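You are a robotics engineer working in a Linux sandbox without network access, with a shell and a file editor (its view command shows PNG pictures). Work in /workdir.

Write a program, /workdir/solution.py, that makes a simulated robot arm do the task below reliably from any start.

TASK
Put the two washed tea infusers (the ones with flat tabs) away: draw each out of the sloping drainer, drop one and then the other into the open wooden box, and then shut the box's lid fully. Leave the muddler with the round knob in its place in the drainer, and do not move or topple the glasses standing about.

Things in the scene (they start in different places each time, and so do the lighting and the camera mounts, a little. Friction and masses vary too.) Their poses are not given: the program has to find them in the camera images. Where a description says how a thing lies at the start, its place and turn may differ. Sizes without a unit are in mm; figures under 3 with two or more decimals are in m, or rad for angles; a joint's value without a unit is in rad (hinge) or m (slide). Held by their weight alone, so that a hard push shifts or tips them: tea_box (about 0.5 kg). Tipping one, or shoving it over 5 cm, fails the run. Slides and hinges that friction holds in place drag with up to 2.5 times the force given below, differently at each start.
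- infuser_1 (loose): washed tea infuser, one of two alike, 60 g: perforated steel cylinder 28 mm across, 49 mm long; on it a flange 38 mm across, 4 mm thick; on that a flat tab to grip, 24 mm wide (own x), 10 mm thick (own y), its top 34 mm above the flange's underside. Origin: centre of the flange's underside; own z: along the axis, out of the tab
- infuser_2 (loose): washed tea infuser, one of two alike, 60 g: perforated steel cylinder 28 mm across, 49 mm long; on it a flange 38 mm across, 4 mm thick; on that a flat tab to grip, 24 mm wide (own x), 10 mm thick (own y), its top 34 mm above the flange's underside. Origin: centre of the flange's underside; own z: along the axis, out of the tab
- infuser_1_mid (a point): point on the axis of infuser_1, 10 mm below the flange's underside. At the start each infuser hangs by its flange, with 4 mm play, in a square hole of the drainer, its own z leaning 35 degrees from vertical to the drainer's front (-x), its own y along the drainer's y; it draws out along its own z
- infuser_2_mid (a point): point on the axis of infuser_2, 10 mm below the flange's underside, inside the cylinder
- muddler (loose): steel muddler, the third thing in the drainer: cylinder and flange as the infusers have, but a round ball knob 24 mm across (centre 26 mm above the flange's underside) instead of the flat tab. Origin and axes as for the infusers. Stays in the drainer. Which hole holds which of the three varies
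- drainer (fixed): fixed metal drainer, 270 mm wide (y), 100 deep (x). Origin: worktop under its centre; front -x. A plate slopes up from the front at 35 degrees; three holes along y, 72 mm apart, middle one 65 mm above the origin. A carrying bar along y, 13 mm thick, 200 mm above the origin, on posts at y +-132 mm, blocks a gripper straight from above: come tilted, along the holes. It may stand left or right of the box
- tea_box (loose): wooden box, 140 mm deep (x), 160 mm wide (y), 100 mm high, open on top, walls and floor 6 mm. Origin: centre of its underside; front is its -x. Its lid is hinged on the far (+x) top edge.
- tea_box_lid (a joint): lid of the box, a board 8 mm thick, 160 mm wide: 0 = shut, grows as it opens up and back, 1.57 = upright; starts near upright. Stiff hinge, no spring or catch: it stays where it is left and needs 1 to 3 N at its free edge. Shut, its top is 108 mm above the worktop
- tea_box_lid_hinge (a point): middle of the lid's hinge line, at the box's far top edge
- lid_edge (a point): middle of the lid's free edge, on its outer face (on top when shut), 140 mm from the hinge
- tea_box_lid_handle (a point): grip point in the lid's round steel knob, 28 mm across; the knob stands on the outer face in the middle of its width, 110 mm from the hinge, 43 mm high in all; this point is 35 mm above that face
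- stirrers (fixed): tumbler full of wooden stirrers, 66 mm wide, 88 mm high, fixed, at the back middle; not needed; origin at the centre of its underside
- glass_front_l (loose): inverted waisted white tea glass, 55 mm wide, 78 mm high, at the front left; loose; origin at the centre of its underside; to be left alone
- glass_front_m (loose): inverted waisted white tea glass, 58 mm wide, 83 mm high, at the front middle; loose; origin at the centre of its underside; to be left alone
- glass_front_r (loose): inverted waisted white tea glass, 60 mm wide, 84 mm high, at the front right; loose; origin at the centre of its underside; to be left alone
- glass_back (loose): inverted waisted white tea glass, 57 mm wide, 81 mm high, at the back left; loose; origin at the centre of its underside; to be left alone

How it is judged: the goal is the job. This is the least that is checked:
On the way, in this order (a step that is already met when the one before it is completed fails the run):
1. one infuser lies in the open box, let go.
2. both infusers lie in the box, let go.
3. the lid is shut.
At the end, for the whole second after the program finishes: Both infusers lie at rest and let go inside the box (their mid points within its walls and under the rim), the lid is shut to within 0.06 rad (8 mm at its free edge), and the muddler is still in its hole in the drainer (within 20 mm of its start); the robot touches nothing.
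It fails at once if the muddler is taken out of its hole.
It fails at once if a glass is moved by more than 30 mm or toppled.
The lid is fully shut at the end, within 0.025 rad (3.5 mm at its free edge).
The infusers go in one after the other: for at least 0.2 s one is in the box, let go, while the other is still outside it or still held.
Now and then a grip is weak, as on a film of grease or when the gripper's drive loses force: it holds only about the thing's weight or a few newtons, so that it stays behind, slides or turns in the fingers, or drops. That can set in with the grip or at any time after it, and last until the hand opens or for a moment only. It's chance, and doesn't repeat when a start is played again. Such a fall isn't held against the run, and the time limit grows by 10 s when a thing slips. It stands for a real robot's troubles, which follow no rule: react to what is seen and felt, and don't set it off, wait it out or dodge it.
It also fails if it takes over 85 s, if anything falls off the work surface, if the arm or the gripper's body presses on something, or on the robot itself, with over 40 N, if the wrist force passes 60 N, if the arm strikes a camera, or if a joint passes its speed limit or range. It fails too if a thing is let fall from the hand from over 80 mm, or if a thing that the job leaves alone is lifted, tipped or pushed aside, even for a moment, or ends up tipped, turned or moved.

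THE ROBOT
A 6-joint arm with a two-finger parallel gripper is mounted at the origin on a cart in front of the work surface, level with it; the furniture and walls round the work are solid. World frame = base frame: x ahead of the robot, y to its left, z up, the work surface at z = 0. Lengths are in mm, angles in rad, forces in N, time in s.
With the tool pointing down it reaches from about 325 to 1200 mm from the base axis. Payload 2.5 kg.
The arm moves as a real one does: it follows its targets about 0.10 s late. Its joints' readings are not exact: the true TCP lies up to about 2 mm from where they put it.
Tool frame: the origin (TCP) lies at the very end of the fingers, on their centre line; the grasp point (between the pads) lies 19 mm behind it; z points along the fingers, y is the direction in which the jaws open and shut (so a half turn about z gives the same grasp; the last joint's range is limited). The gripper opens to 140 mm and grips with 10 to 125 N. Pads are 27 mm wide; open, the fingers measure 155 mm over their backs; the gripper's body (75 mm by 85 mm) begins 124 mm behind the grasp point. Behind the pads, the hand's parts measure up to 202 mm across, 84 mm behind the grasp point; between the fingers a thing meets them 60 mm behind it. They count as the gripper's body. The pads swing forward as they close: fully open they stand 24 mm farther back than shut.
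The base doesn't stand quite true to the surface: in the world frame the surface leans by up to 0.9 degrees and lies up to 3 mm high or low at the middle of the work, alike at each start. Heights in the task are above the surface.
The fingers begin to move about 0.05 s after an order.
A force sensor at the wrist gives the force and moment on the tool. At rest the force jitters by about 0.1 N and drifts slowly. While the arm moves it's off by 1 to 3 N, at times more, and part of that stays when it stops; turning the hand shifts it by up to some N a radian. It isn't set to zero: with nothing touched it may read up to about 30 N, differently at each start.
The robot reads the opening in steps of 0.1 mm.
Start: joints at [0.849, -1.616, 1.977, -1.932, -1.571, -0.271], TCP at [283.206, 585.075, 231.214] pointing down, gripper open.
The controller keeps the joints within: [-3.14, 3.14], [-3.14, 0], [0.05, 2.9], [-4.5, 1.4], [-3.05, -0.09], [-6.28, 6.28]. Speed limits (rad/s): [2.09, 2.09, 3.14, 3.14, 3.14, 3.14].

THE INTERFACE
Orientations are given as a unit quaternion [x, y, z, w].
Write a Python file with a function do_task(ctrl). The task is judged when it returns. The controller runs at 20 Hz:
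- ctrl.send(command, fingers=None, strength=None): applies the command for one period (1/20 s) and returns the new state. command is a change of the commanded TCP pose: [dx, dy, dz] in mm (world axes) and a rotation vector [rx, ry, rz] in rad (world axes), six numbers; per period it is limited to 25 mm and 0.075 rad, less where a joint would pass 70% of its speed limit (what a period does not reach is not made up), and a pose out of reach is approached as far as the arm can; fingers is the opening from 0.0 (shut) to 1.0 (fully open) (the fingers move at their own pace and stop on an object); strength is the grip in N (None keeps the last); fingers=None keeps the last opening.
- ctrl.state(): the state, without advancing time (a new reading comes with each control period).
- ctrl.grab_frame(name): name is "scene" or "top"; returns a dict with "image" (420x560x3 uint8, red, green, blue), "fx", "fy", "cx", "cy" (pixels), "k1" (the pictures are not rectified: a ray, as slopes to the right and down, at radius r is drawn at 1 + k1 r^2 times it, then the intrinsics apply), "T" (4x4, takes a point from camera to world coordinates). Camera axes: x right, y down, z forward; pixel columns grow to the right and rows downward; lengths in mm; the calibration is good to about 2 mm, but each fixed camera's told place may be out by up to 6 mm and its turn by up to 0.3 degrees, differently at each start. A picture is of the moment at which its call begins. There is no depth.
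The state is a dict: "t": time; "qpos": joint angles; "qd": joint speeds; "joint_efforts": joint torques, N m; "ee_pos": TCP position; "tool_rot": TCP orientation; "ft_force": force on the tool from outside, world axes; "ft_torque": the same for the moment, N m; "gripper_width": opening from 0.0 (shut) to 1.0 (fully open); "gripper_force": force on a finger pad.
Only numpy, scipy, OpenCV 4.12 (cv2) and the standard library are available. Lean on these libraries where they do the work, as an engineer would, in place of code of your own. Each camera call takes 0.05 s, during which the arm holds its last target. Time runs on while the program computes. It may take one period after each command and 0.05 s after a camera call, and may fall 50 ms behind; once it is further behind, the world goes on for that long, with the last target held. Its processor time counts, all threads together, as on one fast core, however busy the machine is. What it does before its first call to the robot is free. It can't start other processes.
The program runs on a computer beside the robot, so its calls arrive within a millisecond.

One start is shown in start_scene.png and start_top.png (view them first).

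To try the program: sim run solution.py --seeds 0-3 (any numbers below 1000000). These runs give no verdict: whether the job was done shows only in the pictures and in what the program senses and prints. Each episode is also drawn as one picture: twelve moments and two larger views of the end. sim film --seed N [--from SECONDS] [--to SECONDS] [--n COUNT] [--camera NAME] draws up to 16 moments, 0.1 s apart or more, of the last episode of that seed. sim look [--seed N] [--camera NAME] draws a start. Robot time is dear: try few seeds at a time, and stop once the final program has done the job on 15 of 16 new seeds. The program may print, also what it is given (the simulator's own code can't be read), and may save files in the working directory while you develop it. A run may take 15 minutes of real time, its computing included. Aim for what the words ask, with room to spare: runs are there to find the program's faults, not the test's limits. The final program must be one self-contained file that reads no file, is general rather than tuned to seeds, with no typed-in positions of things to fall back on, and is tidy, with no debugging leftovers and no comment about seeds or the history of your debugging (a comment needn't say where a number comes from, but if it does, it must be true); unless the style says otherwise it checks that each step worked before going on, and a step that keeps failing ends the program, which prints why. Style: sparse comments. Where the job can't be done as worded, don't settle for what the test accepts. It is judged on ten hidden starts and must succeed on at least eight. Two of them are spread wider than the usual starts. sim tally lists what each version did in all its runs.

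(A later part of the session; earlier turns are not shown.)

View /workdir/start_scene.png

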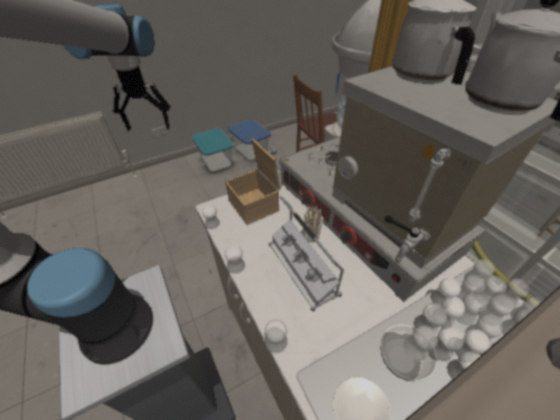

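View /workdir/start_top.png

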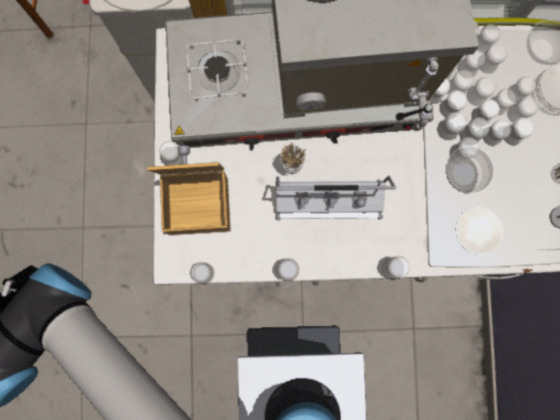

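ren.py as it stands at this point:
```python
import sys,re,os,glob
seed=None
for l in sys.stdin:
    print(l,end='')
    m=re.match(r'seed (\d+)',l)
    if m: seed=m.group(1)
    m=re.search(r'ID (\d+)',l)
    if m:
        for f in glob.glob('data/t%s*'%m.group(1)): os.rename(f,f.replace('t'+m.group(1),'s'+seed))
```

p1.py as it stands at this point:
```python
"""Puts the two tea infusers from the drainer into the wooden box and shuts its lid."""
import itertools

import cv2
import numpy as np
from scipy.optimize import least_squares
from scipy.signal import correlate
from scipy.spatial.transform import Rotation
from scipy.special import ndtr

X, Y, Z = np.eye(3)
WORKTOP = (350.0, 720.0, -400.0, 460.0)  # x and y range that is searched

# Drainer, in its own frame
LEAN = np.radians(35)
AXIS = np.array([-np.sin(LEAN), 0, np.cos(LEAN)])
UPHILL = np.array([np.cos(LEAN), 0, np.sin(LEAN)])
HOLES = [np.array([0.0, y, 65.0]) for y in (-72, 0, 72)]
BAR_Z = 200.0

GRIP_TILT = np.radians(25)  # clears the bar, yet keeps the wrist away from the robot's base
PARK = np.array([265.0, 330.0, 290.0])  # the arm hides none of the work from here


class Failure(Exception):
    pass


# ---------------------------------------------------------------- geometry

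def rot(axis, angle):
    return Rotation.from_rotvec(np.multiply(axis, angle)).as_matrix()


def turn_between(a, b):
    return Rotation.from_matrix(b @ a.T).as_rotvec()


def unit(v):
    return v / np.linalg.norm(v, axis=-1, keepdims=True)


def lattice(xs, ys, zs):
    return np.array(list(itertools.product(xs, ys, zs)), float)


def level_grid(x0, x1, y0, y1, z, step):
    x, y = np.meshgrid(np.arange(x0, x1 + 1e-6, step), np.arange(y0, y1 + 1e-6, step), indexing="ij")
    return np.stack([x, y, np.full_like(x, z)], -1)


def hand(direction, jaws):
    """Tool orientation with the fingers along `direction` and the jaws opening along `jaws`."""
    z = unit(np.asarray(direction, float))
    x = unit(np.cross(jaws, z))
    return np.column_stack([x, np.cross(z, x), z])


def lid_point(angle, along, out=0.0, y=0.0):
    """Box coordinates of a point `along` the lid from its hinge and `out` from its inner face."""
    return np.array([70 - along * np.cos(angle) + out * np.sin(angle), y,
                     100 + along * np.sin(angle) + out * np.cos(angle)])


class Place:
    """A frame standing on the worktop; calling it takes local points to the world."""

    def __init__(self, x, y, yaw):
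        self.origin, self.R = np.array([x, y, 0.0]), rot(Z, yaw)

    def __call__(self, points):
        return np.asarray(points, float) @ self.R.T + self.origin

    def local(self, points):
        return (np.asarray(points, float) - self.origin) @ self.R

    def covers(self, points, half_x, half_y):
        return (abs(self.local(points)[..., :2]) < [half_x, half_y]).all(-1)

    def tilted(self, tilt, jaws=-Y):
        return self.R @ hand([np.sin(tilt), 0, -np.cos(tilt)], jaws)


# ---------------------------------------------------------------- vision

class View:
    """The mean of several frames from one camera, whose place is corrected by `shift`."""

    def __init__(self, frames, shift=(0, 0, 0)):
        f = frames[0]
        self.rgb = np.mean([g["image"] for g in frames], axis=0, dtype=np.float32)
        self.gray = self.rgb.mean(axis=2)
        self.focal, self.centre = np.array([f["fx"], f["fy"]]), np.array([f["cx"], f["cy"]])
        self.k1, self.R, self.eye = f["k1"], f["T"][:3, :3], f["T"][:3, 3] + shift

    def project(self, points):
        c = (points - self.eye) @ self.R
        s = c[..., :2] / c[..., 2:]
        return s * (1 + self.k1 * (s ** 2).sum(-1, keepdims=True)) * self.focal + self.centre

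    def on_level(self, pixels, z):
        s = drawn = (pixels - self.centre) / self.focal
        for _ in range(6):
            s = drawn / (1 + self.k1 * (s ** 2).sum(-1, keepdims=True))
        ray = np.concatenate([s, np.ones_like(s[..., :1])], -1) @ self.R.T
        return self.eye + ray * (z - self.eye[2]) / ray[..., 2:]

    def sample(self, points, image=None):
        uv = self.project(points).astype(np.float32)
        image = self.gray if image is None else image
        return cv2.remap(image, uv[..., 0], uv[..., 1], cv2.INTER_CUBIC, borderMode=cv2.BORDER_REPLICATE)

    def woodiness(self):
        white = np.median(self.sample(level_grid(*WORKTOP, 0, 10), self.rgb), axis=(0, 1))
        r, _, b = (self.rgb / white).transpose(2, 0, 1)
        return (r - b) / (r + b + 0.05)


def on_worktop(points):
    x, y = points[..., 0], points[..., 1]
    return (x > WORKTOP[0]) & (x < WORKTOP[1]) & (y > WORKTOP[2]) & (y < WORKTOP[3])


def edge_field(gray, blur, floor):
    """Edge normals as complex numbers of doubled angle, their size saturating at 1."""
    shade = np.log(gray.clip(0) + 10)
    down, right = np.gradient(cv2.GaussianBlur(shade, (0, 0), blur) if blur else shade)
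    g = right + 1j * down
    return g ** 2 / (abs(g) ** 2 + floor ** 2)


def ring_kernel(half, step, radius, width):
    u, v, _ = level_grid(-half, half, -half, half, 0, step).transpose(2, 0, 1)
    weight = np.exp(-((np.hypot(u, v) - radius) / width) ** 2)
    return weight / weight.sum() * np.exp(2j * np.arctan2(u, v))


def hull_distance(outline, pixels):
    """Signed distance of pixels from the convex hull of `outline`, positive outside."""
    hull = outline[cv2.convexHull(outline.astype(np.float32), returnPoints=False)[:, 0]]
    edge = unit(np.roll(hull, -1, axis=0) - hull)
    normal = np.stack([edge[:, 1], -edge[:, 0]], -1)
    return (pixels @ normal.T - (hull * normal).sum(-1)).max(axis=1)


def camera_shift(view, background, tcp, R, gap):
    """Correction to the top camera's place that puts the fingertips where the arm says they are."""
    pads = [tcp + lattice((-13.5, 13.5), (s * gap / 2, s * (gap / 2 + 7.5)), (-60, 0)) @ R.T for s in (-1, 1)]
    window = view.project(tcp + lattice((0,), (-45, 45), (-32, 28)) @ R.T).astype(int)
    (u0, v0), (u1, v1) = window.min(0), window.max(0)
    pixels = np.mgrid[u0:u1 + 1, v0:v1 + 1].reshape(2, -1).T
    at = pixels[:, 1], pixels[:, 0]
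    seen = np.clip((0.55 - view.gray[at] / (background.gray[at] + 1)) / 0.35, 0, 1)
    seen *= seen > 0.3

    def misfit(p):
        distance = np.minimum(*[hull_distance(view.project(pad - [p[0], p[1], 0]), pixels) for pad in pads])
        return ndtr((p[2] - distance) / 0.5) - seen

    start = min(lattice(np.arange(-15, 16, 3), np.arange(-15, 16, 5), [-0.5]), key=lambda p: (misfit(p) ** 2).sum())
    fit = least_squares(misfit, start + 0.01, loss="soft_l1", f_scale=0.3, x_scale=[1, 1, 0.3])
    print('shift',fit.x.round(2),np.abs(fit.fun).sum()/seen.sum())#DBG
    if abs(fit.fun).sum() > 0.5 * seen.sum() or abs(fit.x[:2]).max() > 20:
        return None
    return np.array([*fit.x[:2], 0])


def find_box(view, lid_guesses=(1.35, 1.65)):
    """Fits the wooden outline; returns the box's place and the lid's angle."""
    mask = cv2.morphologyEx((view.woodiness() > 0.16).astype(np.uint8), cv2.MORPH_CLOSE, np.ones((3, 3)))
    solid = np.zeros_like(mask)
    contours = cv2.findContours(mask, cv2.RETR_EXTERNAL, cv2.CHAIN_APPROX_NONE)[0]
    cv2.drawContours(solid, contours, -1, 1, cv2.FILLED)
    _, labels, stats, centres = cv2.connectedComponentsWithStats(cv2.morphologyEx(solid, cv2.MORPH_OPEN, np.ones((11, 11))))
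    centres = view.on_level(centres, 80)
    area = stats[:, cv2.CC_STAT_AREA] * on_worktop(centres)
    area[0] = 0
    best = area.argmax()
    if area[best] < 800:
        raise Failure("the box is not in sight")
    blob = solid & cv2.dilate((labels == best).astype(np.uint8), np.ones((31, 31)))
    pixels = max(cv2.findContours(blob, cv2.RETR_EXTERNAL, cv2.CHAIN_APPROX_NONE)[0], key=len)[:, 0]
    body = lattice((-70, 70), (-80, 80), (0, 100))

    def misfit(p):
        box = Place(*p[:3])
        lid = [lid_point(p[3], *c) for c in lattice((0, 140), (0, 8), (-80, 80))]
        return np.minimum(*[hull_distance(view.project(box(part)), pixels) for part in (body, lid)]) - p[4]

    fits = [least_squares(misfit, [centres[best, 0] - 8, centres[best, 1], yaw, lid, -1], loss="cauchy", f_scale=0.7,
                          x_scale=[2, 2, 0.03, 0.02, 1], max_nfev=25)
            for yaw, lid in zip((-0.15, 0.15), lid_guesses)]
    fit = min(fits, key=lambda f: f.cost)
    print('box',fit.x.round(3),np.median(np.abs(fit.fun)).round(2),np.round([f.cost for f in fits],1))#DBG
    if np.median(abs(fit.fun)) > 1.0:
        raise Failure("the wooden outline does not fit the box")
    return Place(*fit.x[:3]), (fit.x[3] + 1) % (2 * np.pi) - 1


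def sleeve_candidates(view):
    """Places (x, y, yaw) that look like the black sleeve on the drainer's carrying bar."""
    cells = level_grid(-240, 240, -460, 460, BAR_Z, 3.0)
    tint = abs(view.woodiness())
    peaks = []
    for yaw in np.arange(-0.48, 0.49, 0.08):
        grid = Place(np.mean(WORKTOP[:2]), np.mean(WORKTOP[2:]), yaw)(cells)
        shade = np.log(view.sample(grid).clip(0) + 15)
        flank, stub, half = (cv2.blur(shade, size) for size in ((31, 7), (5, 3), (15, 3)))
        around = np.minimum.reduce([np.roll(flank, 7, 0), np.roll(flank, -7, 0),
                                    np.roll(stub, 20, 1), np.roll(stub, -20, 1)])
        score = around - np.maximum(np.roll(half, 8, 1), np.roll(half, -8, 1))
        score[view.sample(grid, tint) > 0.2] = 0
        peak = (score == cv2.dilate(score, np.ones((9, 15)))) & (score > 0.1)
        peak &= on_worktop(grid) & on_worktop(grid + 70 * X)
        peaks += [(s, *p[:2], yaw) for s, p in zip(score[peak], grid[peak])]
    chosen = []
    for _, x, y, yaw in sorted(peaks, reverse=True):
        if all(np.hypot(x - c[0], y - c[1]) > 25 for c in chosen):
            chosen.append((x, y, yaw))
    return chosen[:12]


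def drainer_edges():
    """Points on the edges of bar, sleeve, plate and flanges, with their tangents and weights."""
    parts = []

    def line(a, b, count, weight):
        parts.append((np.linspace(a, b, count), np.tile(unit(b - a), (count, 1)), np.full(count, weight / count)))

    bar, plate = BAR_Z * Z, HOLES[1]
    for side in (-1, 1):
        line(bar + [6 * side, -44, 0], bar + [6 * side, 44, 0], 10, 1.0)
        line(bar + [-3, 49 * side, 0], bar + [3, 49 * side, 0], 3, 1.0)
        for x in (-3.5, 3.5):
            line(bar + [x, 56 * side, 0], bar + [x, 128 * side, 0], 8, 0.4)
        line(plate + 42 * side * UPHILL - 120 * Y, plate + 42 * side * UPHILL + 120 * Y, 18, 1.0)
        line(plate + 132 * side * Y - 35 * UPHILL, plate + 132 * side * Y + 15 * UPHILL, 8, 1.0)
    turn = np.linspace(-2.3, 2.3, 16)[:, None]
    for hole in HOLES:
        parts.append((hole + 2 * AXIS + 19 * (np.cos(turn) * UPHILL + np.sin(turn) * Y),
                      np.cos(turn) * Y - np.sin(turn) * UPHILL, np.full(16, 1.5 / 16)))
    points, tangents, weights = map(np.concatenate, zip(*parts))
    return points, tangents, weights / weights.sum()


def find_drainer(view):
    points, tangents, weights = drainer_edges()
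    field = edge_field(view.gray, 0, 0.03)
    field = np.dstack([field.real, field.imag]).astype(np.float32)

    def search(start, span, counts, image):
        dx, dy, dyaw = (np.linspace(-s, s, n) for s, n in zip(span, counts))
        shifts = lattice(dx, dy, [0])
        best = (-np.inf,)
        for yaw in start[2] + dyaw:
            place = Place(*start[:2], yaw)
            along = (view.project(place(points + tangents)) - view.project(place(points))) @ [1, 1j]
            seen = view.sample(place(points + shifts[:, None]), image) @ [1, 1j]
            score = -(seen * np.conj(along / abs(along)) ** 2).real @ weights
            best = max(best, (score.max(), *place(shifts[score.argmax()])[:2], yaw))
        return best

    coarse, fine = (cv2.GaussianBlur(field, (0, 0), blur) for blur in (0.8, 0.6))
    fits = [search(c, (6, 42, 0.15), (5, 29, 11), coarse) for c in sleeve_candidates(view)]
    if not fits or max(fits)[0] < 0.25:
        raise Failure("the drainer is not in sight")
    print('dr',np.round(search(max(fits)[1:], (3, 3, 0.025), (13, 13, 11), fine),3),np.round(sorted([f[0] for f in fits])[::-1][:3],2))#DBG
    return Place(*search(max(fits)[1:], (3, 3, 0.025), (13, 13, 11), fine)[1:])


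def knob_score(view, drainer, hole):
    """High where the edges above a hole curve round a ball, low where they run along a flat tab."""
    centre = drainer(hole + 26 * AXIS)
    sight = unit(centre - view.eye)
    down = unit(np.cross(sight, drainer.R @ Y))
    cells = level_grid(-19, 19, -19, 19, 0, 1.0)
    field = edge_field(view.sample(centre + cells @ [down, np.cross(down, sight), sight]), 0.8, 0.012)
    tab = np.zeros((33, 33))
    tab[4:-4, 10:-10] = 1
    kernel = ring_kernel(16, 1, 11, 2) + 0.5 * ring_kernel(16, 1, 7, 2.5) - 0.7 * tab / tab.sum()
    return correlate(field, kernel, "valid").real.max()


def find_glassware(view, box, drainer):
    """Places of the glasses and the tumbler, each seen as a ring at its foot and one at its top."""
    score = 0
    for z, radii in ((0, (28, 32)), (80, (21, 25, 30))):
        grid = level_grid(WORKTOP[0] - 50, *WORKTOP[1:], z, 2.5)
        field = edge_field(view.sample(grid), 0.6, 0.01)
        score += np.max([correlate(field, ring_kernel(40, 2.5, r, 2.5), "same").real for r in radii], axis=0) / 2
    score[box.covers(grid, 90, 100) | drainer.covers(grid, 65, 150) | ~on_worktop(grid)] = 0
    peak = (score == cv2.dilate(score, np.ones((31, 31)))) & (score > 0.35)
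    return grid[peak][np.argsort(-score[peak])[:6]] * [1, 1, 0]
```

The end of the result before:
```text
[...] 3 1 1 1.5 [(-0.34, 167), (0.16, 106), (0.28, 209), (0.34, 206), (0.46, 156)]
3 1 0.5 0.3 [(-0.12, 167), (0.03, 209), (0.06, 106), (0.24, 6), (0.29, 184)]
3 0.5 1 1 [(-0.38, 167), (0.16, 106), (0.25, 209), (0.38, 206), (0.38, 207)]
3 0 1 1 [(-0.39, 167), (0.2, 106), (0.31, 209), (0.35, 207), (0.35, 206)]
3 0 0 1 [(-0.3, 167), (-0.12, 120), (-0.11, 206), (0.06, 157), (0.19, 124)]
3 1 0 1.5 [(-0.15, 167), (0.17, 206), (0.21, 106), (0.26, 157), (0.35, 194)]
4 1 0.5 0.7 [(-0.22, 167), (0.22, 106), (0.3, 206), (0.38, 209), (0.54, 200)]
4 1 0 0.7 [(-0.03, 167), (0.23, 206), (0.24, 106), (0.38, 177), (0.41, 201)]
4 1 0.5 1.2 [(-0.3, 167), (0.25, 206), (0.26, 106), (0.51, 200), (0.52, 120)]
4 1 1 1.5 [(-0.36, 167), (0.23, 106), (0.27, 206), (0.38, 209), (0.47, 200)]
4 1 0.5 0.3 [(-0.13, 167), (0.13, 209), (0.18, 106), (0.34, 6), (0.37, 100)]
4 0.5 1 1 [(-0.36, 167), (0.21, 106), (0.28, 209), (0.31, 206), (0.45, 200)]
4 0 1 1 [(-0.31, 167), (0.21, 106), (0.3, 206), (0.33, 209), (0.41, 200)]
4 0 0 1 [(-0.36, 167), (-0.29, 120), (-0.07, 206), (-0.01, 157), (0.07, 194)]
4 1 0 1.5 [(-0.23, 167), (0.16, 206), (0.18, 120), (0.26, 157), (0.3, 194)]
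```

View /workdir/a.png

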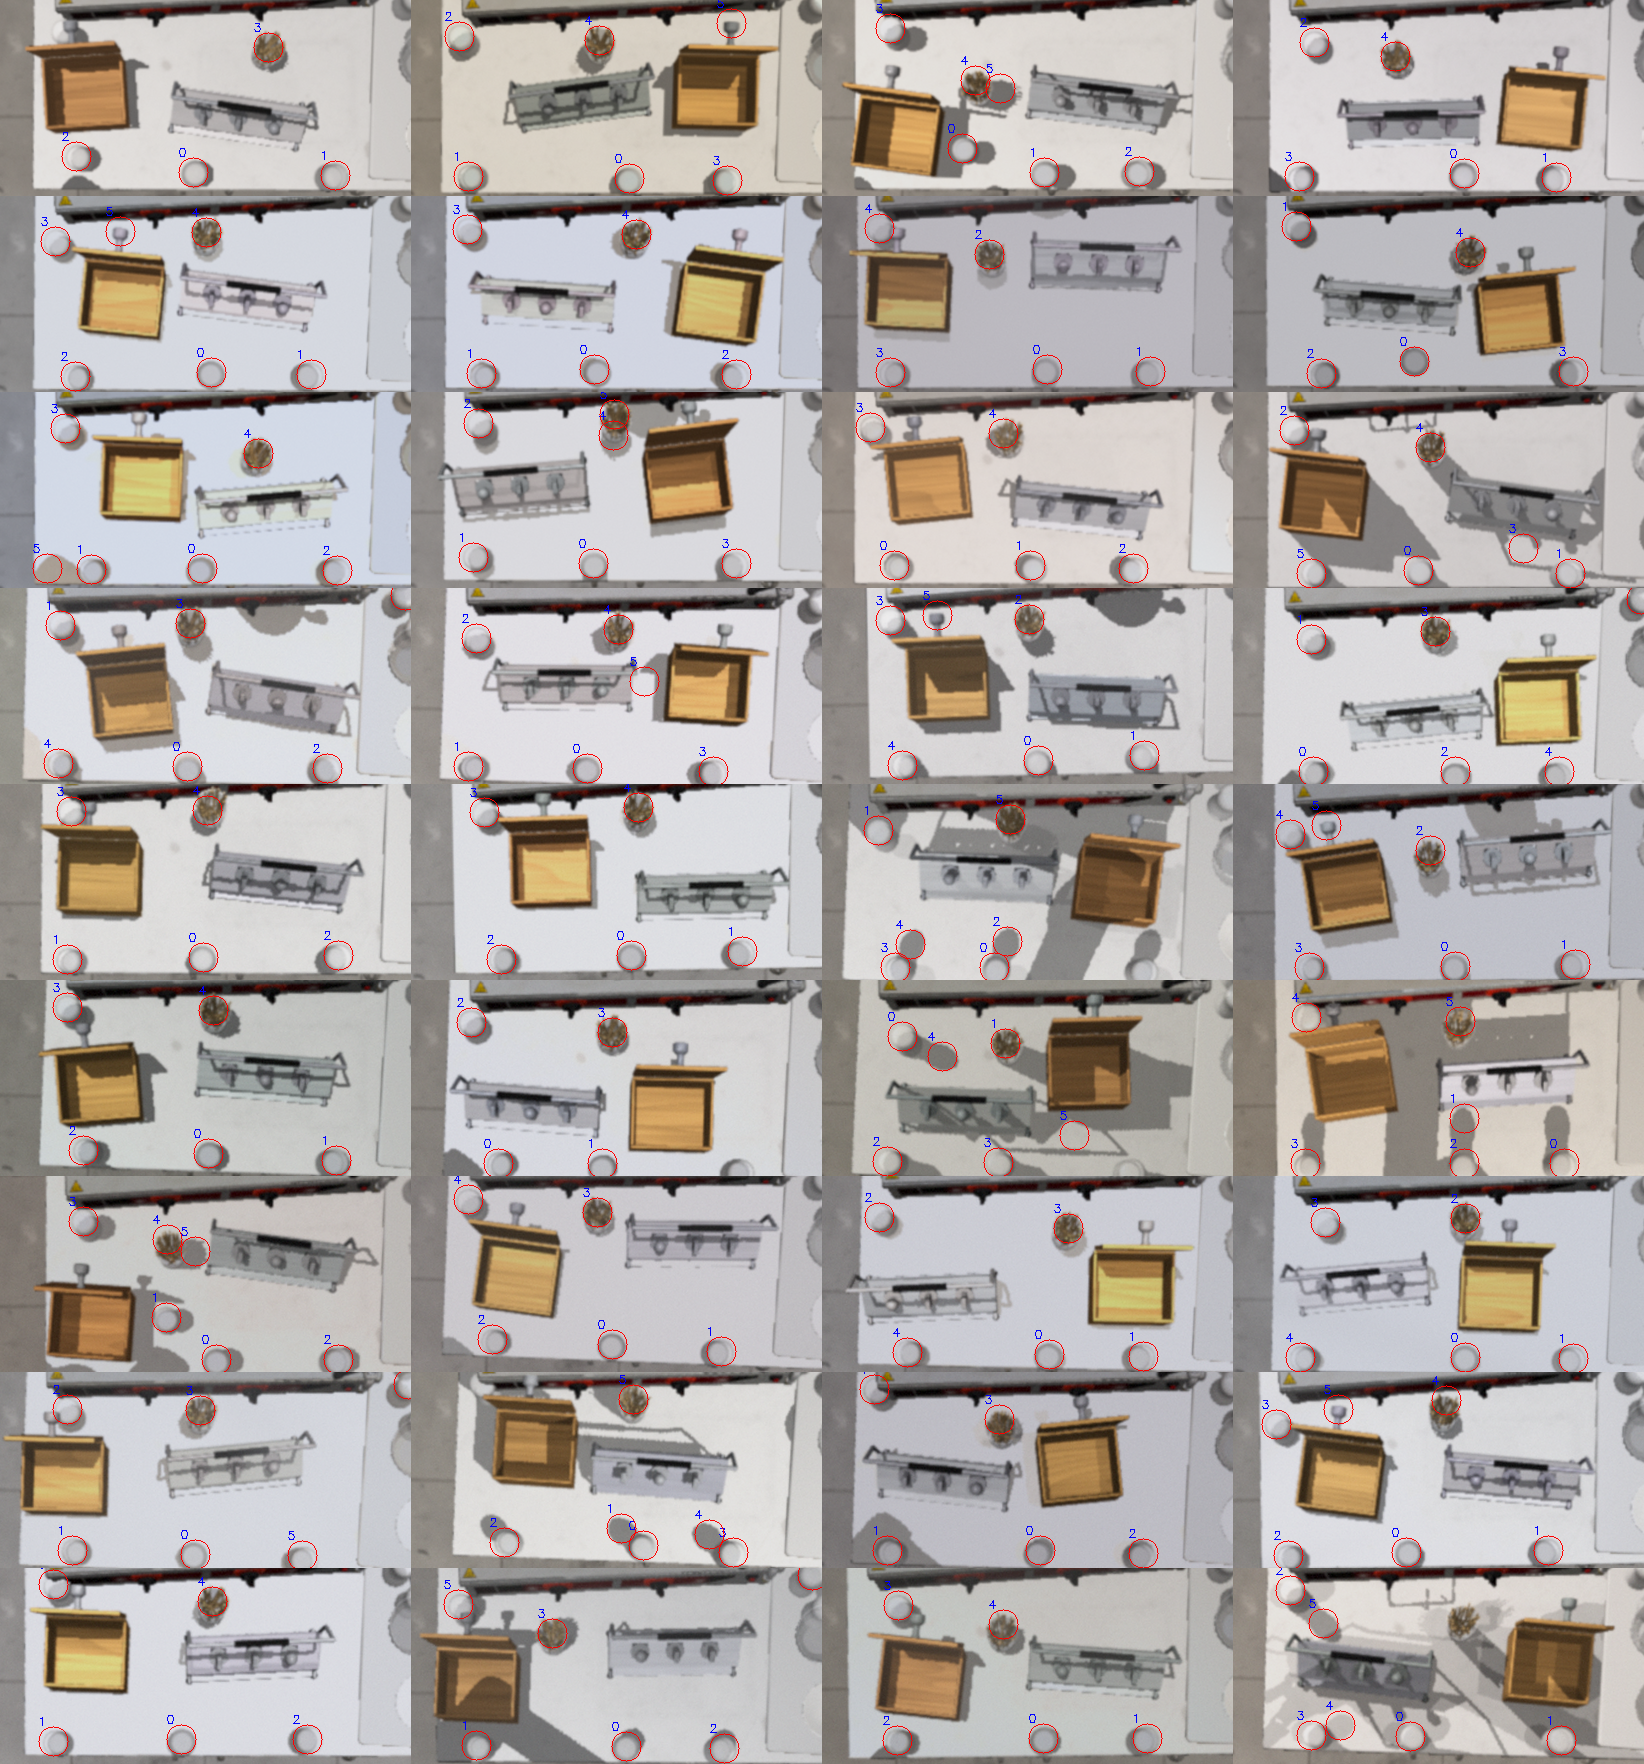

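```bash
cd /workdir; python3 - <<'E'
s=open('p1.py').read()
s=s.replace("level_grid(-19, 19, -19, 19, 0, 1.0)","level_grid(-20, 20, -20, 20, 0, 1.0)")
s=s.replace('''"""Places of the glasses and the tumbler, each''','''"""(x, y, height) of the glasses and the tumbler, each''')
s=s.replace('''    return grid[peak][np.argsort(-score[peak])[:6]] * [1, 1, 0]
''','''    grid[..., 2] = np.where(cv2.blur(view.sample(grid, view.woodiness()), (13, 13)) > 0.06, 160, 88)
    return grid[peak][np.argsort(-score[peak])[:8]]
''')
open('p1.py','w').write(s)
E
cat > p3.py <<'E'


# ---------------------------------------------------------------- planning

def base_angle_and_reach(pos, R):
    """The first joint's angle for a tool pose, and the distance from shoulder to wrist."""
    wrist = pos - 360 * R[:, 2]
    radius = np.hypot(*wrist[:2])
    angle = np.arctan2(wrist[1], wrist[0]) - np.arcsin(min(174 / radius, 1))
    side = np.array([-np.sin(angle), np.cos(angle), 0])
    reach = np.linalg.norm(wrist - 120 * unit(np.cross(R[:, 2], side)) - 174 * side - 181 * Z)
    return angle, reach if radius > 205 else 0


def between(a, b, count):
    turn = turn_between(a[1], b[1])
    return [(a[0] + s * (b[0] - a[0]), rot(turn, s) @ a[1]) for s in np.linspace(0, 1, count)]


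def hand_blocks(gap):
    """Centres and half sizes, in the tool frame, of blocks that enclose fingers, hand and wrist."""
    g = gap / 2
    spans = [(13.5, g, g + 7.5, 0, 35), (13.5, g, g + 12, 35, 68), (18, 0, g + 33, 68, 105),
             (18, 0, max(g + 40, 66), 105, 175), (38, 0, 43, 143, 245), (55, 0, 55, 245, 420)]
    centres = [(0, s * (y0 + y1) / 2, -(d0 + d1) / 2) for _, y0, y1, d0, d1 in spans for s in (-1, 1)]
    halves = [(x, (y1 - y0) / 2, (d1 - d0) / 2) for x, y0, y1, d0, d1 in spans for _ in (-1, 1)]
    return np.array(centres, np.float32), np.array(halves, np.float32)


class Obstacles:
    """Points on the surfaces that the hand must stay clear of."""

    def __init__(self, box, lid, drainer, glassware):
        def span(a, b, step=12):
            return np.linspace(a, b, int(np.linalg.norm(np.subtract(a, b)) / step) + 2)

        heights = span(10, 100, 22)
        boxed = [lattice((-70, -64, 64, 70), span(-80, 80), heights), lattice(span(-70, 70), (-80, -74, 74, 80), heights),
                 [lid_point(lid, *c) for c in lattice(span(10, 140, 20), (0, 8), span(-80, 80))],
                 [lid_point(lid, *c) for c in lattice((96, 124), (35, 51), (-14, 0, 14))]]
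        rack = [lattice((-6, 6), span(-136, 136), (BAR_Z - 5, BAR_Z + 6)), lattice((-50,), span(-135, 135), (8,)),
                HOLES[1] + lattice(span(-42, 42), span(-135, 135), (0,)) @ [UPHILL, Y, AXIS]]
        for y in (-135, 135):
            rack += [span([45, y, 0], [45, y, 155]), span([45, y, 155], [0, y, BAR_Z]), span([-50, y, 8], [-35, y, 41])]
        rack += [hole + lattice((-12, 12), (-12, 12), (8, 22, 36)) @ [UPHILL, Y, AXIS] for hole in HOLES]
        rim = 33 * np.array([rot(Z, a)[:, 0] for a in np.arange(0, 6.2, 0.4)])
        glass = [rim + [x, y, z] for x, y, height in glassware for z in span(10, height, 20)]
        self.points = np.vstack([box(np.vstack(boxed)), drainer(np.vstack(rack)), *glass]).astype(np.float32)

    def clearance(self, poses, gap, load=None):
        """Least distance to the hand, and to the infuser whose ends are `load` in the tool frame."""
        centres, halves = hand_blocks(gap)
        least = 40.0
        for pos, R in poses:
            p = (self.points - np.float32(pos)) @ np.float32(R)
            p = p[(abs(p[:, 0]) < 90) & (abs(p[:, 1]) < 105) & (p[:, 2] < 110)]
            if len(p):
                least = min(least, (abs(p[:, None] - centres) - halves).max(-1).min())
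                if load is not None:
                    least = min(least, np.linalg.norm(p[:, None] - np.linspace(*load, 9)[1:-1], axis=-1).min() - 19)
        return least

    def route(self, start, goal, gap, load=None):
        """The shortest of a few simple ways from `start` to `goal` that keeps clear of everything."""
        (a, Ra), (b, Rb) = start, goal
        ways = [[goal]]
        for z in (max(a[2], b[2], 185), 275, 335):
            up, down = (np.r_[a[:2], max(z, a[2])], Ra), (np.r_[b[:2], max(z, b[2])], Rb)
            ways += [[up, goal], [down, goal], [up, down, goal]]
            for x in {min(a[0], b[0]), min(a[0], b[0]) - 30}:
                ways.append([up, (np.array([x, a[1], z]), Ra), (np.array([x, b[1], z]), Rb), down, goal])
            ways.append([up, (np.array([min(a[0], b[0]), (a[1] + b[1]) / 2, z]), between(start, goal, 3)[1][1]), down, goal])

        def legs(way):
            return [(p, q, np.linalg.norm(q[0] - p[0])) for p, q in zip([start] + way, way)]

        wanted = min(25, self.clearance([start, goal], gap, load) - 2)
        rated = []
        for way in sorted(ways, key=lambda w: sum(length + 25 * (length > 1) for _, _, length in legs(w))):
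            poses = [pose for p, q, length in legs(way) for pose in between(p, q, int(length / 20) + 3)]
            if min(base_angle_and_reach(*pose)[1] for pose in poses) > 170:
                rated.append((self.clearance(poses, gap, load), way))
                if rated[-1][0] >= wanted:
                    return way
        room, way = max(rated, key=lambda r: r[0], default=(0, None))
        print('tight route',room,wanted)#DBG
        if way is None or room < min(5, wanted):
            raise Failure("no clear way to %s" % np.round(b))
        return way


# ---------------------------------------------------------------- robot

class Arm:
    def __init__(self, ctrl):
        self.ctrl, self.state = ctrl, ctrl.state()
        self.pos, self.R = self.tcp, self.attitude  # the commanded pose
        self.zero = np.array(self.state["ft_force"])

    @property
    def tcp(self):
        return np.array(self.state["ee_pos"])

    @property
    def attitude(self):
        return Rotation.from_quat(self.state["tool_rot"]).as_matrix()

    @property
    def force(self):
        return self.state["ft_force"] - self.zero

    @property
    def gap(self):
        return 140 * self.state["gripper_width"]

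    def empty(self):
        return self.gap < 3

    def pressed(self, limit):
        return np.linalg.norm(self.force) > limit

    def step(self, pos=None, R=None, gap=None, strength=None):
        pos, R = self.pos if pos is None else pos, self.R if R is None else R
        command = np.r_[pos - self.pos, turn_between(self.R, R)]
        self.state = self.ctrl.send(command, None if gap is None else gap / 140, strength)
        self.pos, self.R = np.array(pos), R

    def wait(self, periods):
        for _ in range(periods):
            self.step()

    def tare(self):
        self.step()
        first = self.state["ft_force"]
        self.step()
        self.zero = np.mean([first, self.state["ft_force"]], axis=0)

    def recoil(self):
        """Takes back what the arm has not yet followed, and a little more."""
        self.step(self.tcp - 0.7 * unit(self.pos - self.tcp + 1e-6))
        self.wait(3)

    def fingers(self, gap, strength=None):
        self.step(gap=gap, strength=strength)
        self.wait(2)
        for _ in range(40):
            before = self.gap
            self.step()
            if abs(self.gap - before) < 0.25:
                break

    def glide(self, way, speed=400.0, stop=None):
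        """Runs smoothly through the poses of `way`; returns False if `stop` cut it short."""
        strokes, end, last = [], 0.0, 0.0
        for a, b in zip([(self.pos, self.R)] + way, way):
            shift, turn = b[0] - a[0], turn_between(a[1], b[1])
            length = np.linalg.norm(shift)
            if length + 100 * np.linalg.norm(turn) > 0.01:
                swing = 9 * abs(np.diff([base_angle_and_reach(*p)[0] for p in between(a, b, 10)])).max()
                time = max(np.pi / 2 * max(length / speed, np.linalg.norm(turn) / 1.25, swing / 1.25),
                           np.sqrt(length / 350))
                begin = end - 0.35 * min(time, last)
                strokes.append((begin, time, shift, turn))
                end, last = begin + time, time
        origin, R0 = self.pos, self.R
        for t in np.arange(0.05, end + 0.05, 0.05):
            pos, R = origin, R0
            for begin, time, shift, turn in strokes:
                s = (1 - np.cos(np.pi * np.clip((t - begin) / time, 0, 1))) / 2
                pos, R = pos + s * shift, rot(turn, s) @ R
            self.step(pos, R)
            if stop and stop():
                return False
        return True

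    def go(self, way, speed=400.0, stop=None):
        """Like glide, but waits until the arm has arrived."""
        pos, R = way[-1]
        for _ in range(3):
            if not self.glide(way, speed, stop):
                return False
            for _ in range(8):
                self.step()
                if stop and stop():
                    return False
                if np.linalg.norm(self.tcp - pos) < 0.6 and np.linalg.norm(turn_between(self.attitude, R)) < 0.004:
                    return True
            print('RESYNC',self.state['t'],self.tcp-pos)#DBG
            self.pos, self.R, way = self.tcp, self.attitude, way[-1:]
        raise Failure("the arm does not reach %s" % np.round(pos))

    def frames(self, camera="top", count=3):
        return [self.ctrl.grab_frame(camera) for _ in range(count)]
E
cat > p4.py <<'E'


# ---------------------------------------------------------------- task

class Job:
    def __init__(self, ctrl):
        self.arm = Arm(ctrl)
        self.park = PARK, hand(-Z, [1, -1, 0])

    def survey(self):
        arm = self.arm
        arm.step(gap=32)
        first = arm.frames()
        arm.go([(arm.pos + (PARK[2] - arm.pos[2]) * Z, arm.R), self.park])
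        parked = arm.frames()
        DUMP.update(top=first,parked=parked,parked_scene=arm.frames('scene'))#DBG
        self.shift = self.calibrate(View(first))
        view, self.before = View(first, self.shift), View(parked, self.shift)
        self.box, self.lid = find_box(view)
        self.drainer = find_drainer(view)
        self.glassware = find_glassware(view, self.box, self.drainer)
        self.obstacles = Obstacles(self.box, self.lid, self.drainer, self.glassware)
        scores = [knob_score(view, self.drainer, hole) + knob_score(self.before, self.drainer, hole) for hole in HOLES]
        print('knob',np.round(scores,2))#DBG
        DUMP['shift']=self.shift#DBG
        return [HOLES[i] for i in np.argsort(scores)]

    def calibrate(self, background):
        """Shows the fingertips to the top camera against a bright part of the worktop."""
        arm = self.arm
        spots = level_grid(420, 480, -60, 220, PARK[2], 20).reshape(-1, 3)
        brightness = background.sample(spots[None], cv2.erode(background.gray, np.ones((21, 21))))[0]
        brightness += 0.05 * spots[:, 1]
        for _ in range(3):
            spot = spots[brightness.argmax()]
            arm.go([(spot, hand([0, -1, -0.5], X))])
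            shift = camera_shift(View(arm.frames(count=2)), background, arm.tcp, arm.attitude, arm.gap)
            if shift is not None:
                return shift
            brightness[np.linalg.norm(spots - spot, axis=1) < 70] = -np.inf
        raise Failure("the fingertips cannot be made out in the top camera")

    def travel(self, goal, gap, load=None, lead=(), stop=None):
        """Moves along `lead` and then by a clear way to `goal`."""
        lead = list(lead)
        start = lead[-1] if lead else (self.arm.pos, self.arm.R)
        return self.arm.go(lead + self.obstacles.route(start, goal, gap, load), stop=stop)

    def draw_out(self, hole, check_knob):
        """Grips the tab in `hole` and draws it out; returns its ends in the tool frame, None if lost."""
        arm, axis, R = self.arm, self.drainer.R @ AXIS, self.drainer.tilted(GRIP_TILT)
        flange = self.drainer(hole - UPHILL)
        grip = flange + 13 * axis
        arm.step(gap=34)
        self.travel((grip + 60 * axis, R), 34)
        arm.tare()
        if not arm.go([(grip, R)], 90, lambda: arm.pressed(6)):
            arm.recoil()
            print('BLOCKED approach')#DBG
        else:
            arm.fingers(0, 10)
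            print('gap',arm.gap,arm.force@R)#DBG
            if check_knob and arm.gap > 18:
                arm.fingers(34)
                arm.go([(grip + 60 * axis, R)], 120)
                raise WrongPiece
            arm.step(arm.pos + 0.4 * axis, strength=40)
            if not arm.empty() and arm.glide([(grip + 60 * axis + self.drainer.R @ UPHILL, R)], 90,
                                             lambda: arm.empty() or arm.pressed(20)):
                return (flange + np.outer((-49, 34), axis) - grip) @ R
            arm.recoil()
        arm.fingers(34)
        arm.go([(grip + 70 * axis, R)], 120)
        return None

    def put_in_box(self, load, side):
        """Carries the held infuser into the box and lets go; returns False if it was lost on the way."""
        arm, box = self.arm, self.box
        gap = arm.gap + 14
        jaws = Y if (arm.R[:, 1] @ box.R[:, 1]) > 0 else -Y
        options = []
        for tilt, x, y in itertools.product((GRIP_TILT, 0.2, 0.05, 0.6), (6, -6, -16), (28, 20, 10, 0)):
            R = box.tilted(tilt, jaws)
            ends = load @ R.T
            pos = box([x, side * y, 0]) - ends.mean(0)
            pos[2] = 30 - ends[:, 2].min()
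            low, high = (pos, R), (pos + 105 * Z - 8 * box.R[:, 0], R)
            if min(base_angle_and_reach(*p)[1] for p in (low, high)) > 190:
                options.append((self.obstacles.clearance(between(low, high, 6), gap, load), low, high))
                if options[-1][0] > 12:
                    break
        room, low, high = max(options, key=lambda o: o[0], default=(0, None, None))
        print('put',room,box.local(low[0]),len(options))#DBG
        if room < 3:
            raise Failure("no room to lower the infuser into the box")
        above = low[0] + 40 * Z, low[1]
        way = self.obstacles.route((arm.pos, arm.R), high, arm.gap, load)
        if not arm.go(way + [above], stop=arm.empty):
            arm.wait(4)
            return False
        arm.step(strength=12)
        arm.tare()
        if not arm.go([low], 50, lambda: arm.pressed(3.5)):
            arm.recoil()
            print('touch',box.local(arm.tcp))#DBG
        held = not arm.empty()
        arm.fingers(gap)
        arm.wait(2)
        arm.glide([high])
        return held

    def look(self):
        self.travel(self.park, max(self.arm.gap, 20))
        self.arm.step(gap=32)
        self.arm.wait(3)
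        DUMP.setdefault('looks',[]).append((self.arm.frames(),self.arm.frames('scene')))#DBG
        return View(self.arm.frames(), self.shift)

    def swing_lid(self):
        """Pinches the lid beside its knob and swings it half down, leaning on it so that the box stays put."""
        arm, box, final = self.arm, self.box, 0.95

        def astride(angle, along):
            return box(lid_point(angle, along, 4, 38)), box.tilted(np.pi / 2 - angle, [np.sin(angle), 0, np.cos(angle)])

        angle, along = self.lid, 123.0
        arm.step(gap=42)
        self.travel(astride(angle, 172), 42)
        arm.tare()
        if not arm.go([astride(angle, along)], 80, lambda: arm.pressed(5)):
            arm.recoil()
            arm.go([astride(angle, 172)])
            return False
        arm.fingers(0, 10)
        caught = 3 < arm.gap < 14
        print('lid gap',arm.gap,arm.force@box.R)#DBG
        if caught:
            for k in range(80):
                lean = -arm.force @ arm.R[:, 2]
                along = np.clip(along - np.clip(0.035 * (12 - lean), -0.6, 0.45), 108, 132)
                angle = max(final, angle - np.clip(0.003 * (k - 3), 0, 0.017))
                arm.step(*astride(angle, along))
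                if angle == final or arm.pressed(40):
                    break
            arm.wait(2)
        arm.fingers(30)
        arm.go([astride(angle, 165)])
        self.lid = angle
        return angle == final

    def press_lid(self):
        """Pushes the lid down with the shut fingers until it rests on the box."""
        arm, box = self.arm, self.box
        R = box.tilted(0, X)

        def touching(angle, lift=0):
            return box(lid_point(angle, 118 + 9 * angle, 8 + lift, 40) - 7.5 * X), R

        arm.step(gap=0)
        arm.go([(box(lid_point(self.lid, 160, 40, 40)), arm.R), touching(self.lid, 18)])
        arm.tare()
        for angle in np.r_[np.linspace(self.lid + 0.11, 0.2, 32), np.linspace(0.18, 0.06, 9)]:
            arm.step(*touching(angle))
            if arm.pressed(25):
                break
        while arm.force[2] < 13 and not arm.pressed(25) and arm.pos[2] > 98:
            arm.step(arm.pos - 0.25 * Z)
        height, firm = arm.tcp[2], arm.force[2] >= 13
        arm.recoil()
        print('lid height',height)#DBG
        arm.go([(arm.pos + 70 * Z, R)])
        return firm and abs(height - 108) < 6


class WrongPiece(Exception):
    pass


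def do_task(ctrl):
    job = Job(ctrl)
    holes = job.survey()
    away = np.sign(job.box.local(job.drainer.origin)[1]) * -1
    for hole, side in zip(holes, (away, -away)):
        load = job.draw_out(hole, True)
        if load is None or not job.put_in_box(load, side):
            print('LOST',job.arm.state['t'])
            job.look()
    job.look()
    print('t lid',job.arm.state['t'])
    print(job.swing_lid(),job.press_lid())
E
cat > dev.py <<'E'

import pickle
DUMP={}
_task=do_task
class Spy:
    def __init__(s,c): s.c=c;s.log=[];s.grips=0;s.t0=None;s.gap=1;s.inj=0;s.plan=None;s.strength=0
    def state(s): return s.c.state()
    def grab_frame(s,n):
        f=s.c.grab_frame(n)
        if s.plan is None:
            s.id=int(f['T'][0,3]*1e4); s.plan=PLAN(np.random.default_rng(s.id)); print('plan',s.plan)
        return f
    def send(s,cmd,f=None,st=None):
        if f is not None:
            s.gap=f
            if f>0: s.t0=None;s.inj=0
        if st==40 and s.strength!=40:
            s.t0=s.c.state()['t']+s.plan[s.grips] if s.grips<len(s.plan) else None; s.grips+=1
        if st: s.strength=st
        if s.t0 is not None and s.c.state()['t']>s.t0: s.t0=None;s.inj=6;print('INJECT',s.c.state()['t'],s.c.state()['ee_pos']); s.w=s.c.state()['gripper_width']+5/140
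        if s.inj: s.inj-=1; f=s.w if s.inj else s.gap
        r=s.c.send(cmd,f,st); s.log.append(r)
        if len(s.log)>1 and s.gap==0 and not s.inj and s.strength==40 and s.log[-2]['gripper_force']>25 and r['gripper_force']<15: print('weak',r['t'],r['gripper_force'],r['gripper_width']*140)
        return r
def do_task(ctrl):
    np.set_printoptions(suppress=True,precision=2,linewidth=200)
    s=Spy(ctrl)
    try: _task(s)
    finally:
        DUMP['log']=s.log; pickle.dump(DUMP,open('/workdir/data/t%d_run.pkl'%s.id,'wb')); print('ID',s.id)
E
(cat p1.py p3.py p4.py dev.py; echo "PLAN=lambda r:[]") > t.py; sim run t.py --seeds 2,6 | python3 ren.py
```

```text
seed 2: stopped at 9.81 s: the program stopped with an error, or used up its computing time (9.81 s, 0.61 s of it while the program computed)
  peaks (forces smoothed over 0.04 s; joint_speed as a share of its limit): {'wrist_N': 10.95, 'joint_speed': 0.42}
  printed:
    Traceback (most recent call last):
      File "/workdir/t.py", line 705, in do_task
        try: _task(s)
             ~~~~~^^^
      File "/workdir/t.py", line 672, in do_task
        if load is None or not job.put_in_box(load, side):
                               ~~~~~~~~~~~~~~^^^^^^^^^^^^
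      File "/workdir/t.py", line 584, in put_in_box
        way = self.obstacles.route((arm.pos, arm.R), high, arm.gap, load)
      File "/workdir/t.py", line 382, in route
        raise Failure("no clear way to %s" % np.round(b))
    program.Failure: no clear way to [434. 299. 186.]
    plan []
    shift [-4.65 -2.9  -0.49] 0.3156741760922208
    box [443.9  269.    -0.14   1.53  -0.88] 0.28 [16.7 16.7]
    dr [   0.45  519.89 -132.67   -0.16] [0.42 0.32 0.23]
    knob [0.8  0.84 1.85]
    gap 9.379999999999999 [-1.59 -0.81 -5.88]
    put 22.16473582330947 [-5.76 28.   80.79] 1
    tight route -5.509402994908239 -4.017952704202628
    ID 3273684
seed 6: stopped at 10.06 s: the program stopped with an error, or used up its computing time (10.06 s, 0.91 s of it while the program computed)
  peaks (forces smoothed over 0.04 s; joint_speed as a share of its limit): {'wrist_N': 11.13, 'joint_speed': 0.37}
  printed:
    Traceback (most recent call last):
      File "/workdir/t.py", line 705, in do_task
        try: _task(s)
             ~~~~~^^^
      File "/workdir/t.py", line 672, in do_task
        if load is None or not job.put_in_box(load, side):
                               ~~~~~~~~~~~~~~^^^^^^^^^^^^
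      File "/workdir/t.py", line 584, in put_in_box
        way = self.obstacles.route((arm.pos, arm.R), high, arm.gap, load)
      File "/workdir/t.py", line 382, in route
        raise Failure("no clear way to %s" % np.round(b))
    program.Failure: no clear way to [516. 280. 186.]
    plan []
    shift [-0.09  0.31 -1.19] 0.2365673492024066
    box [528.65 251.29  -0.05   1.34  -1.4 ] 0.25 [14.5 14.5]
    dr [   0.59  593.5  -133.04   -0.03] [0.55 0.34 0.2 ]
    knob [0.63 0.31 1.47]
    gap 9.379999999999999 [-1.76 -0.88 -6.1 ]
    weak 9.4583 9.238897114992142 9.52
    put 22.164714170836916 [-5.76 28.   80.79] 1
    tight route -5.707584619696485 -4.0179452830932085
    ID 3254779
seed 2 drawn, picture: /workdir/pics/film_16_2.png
seed 6 drawn, picture: /workdir/pics/film_16_6.png
2 run
```

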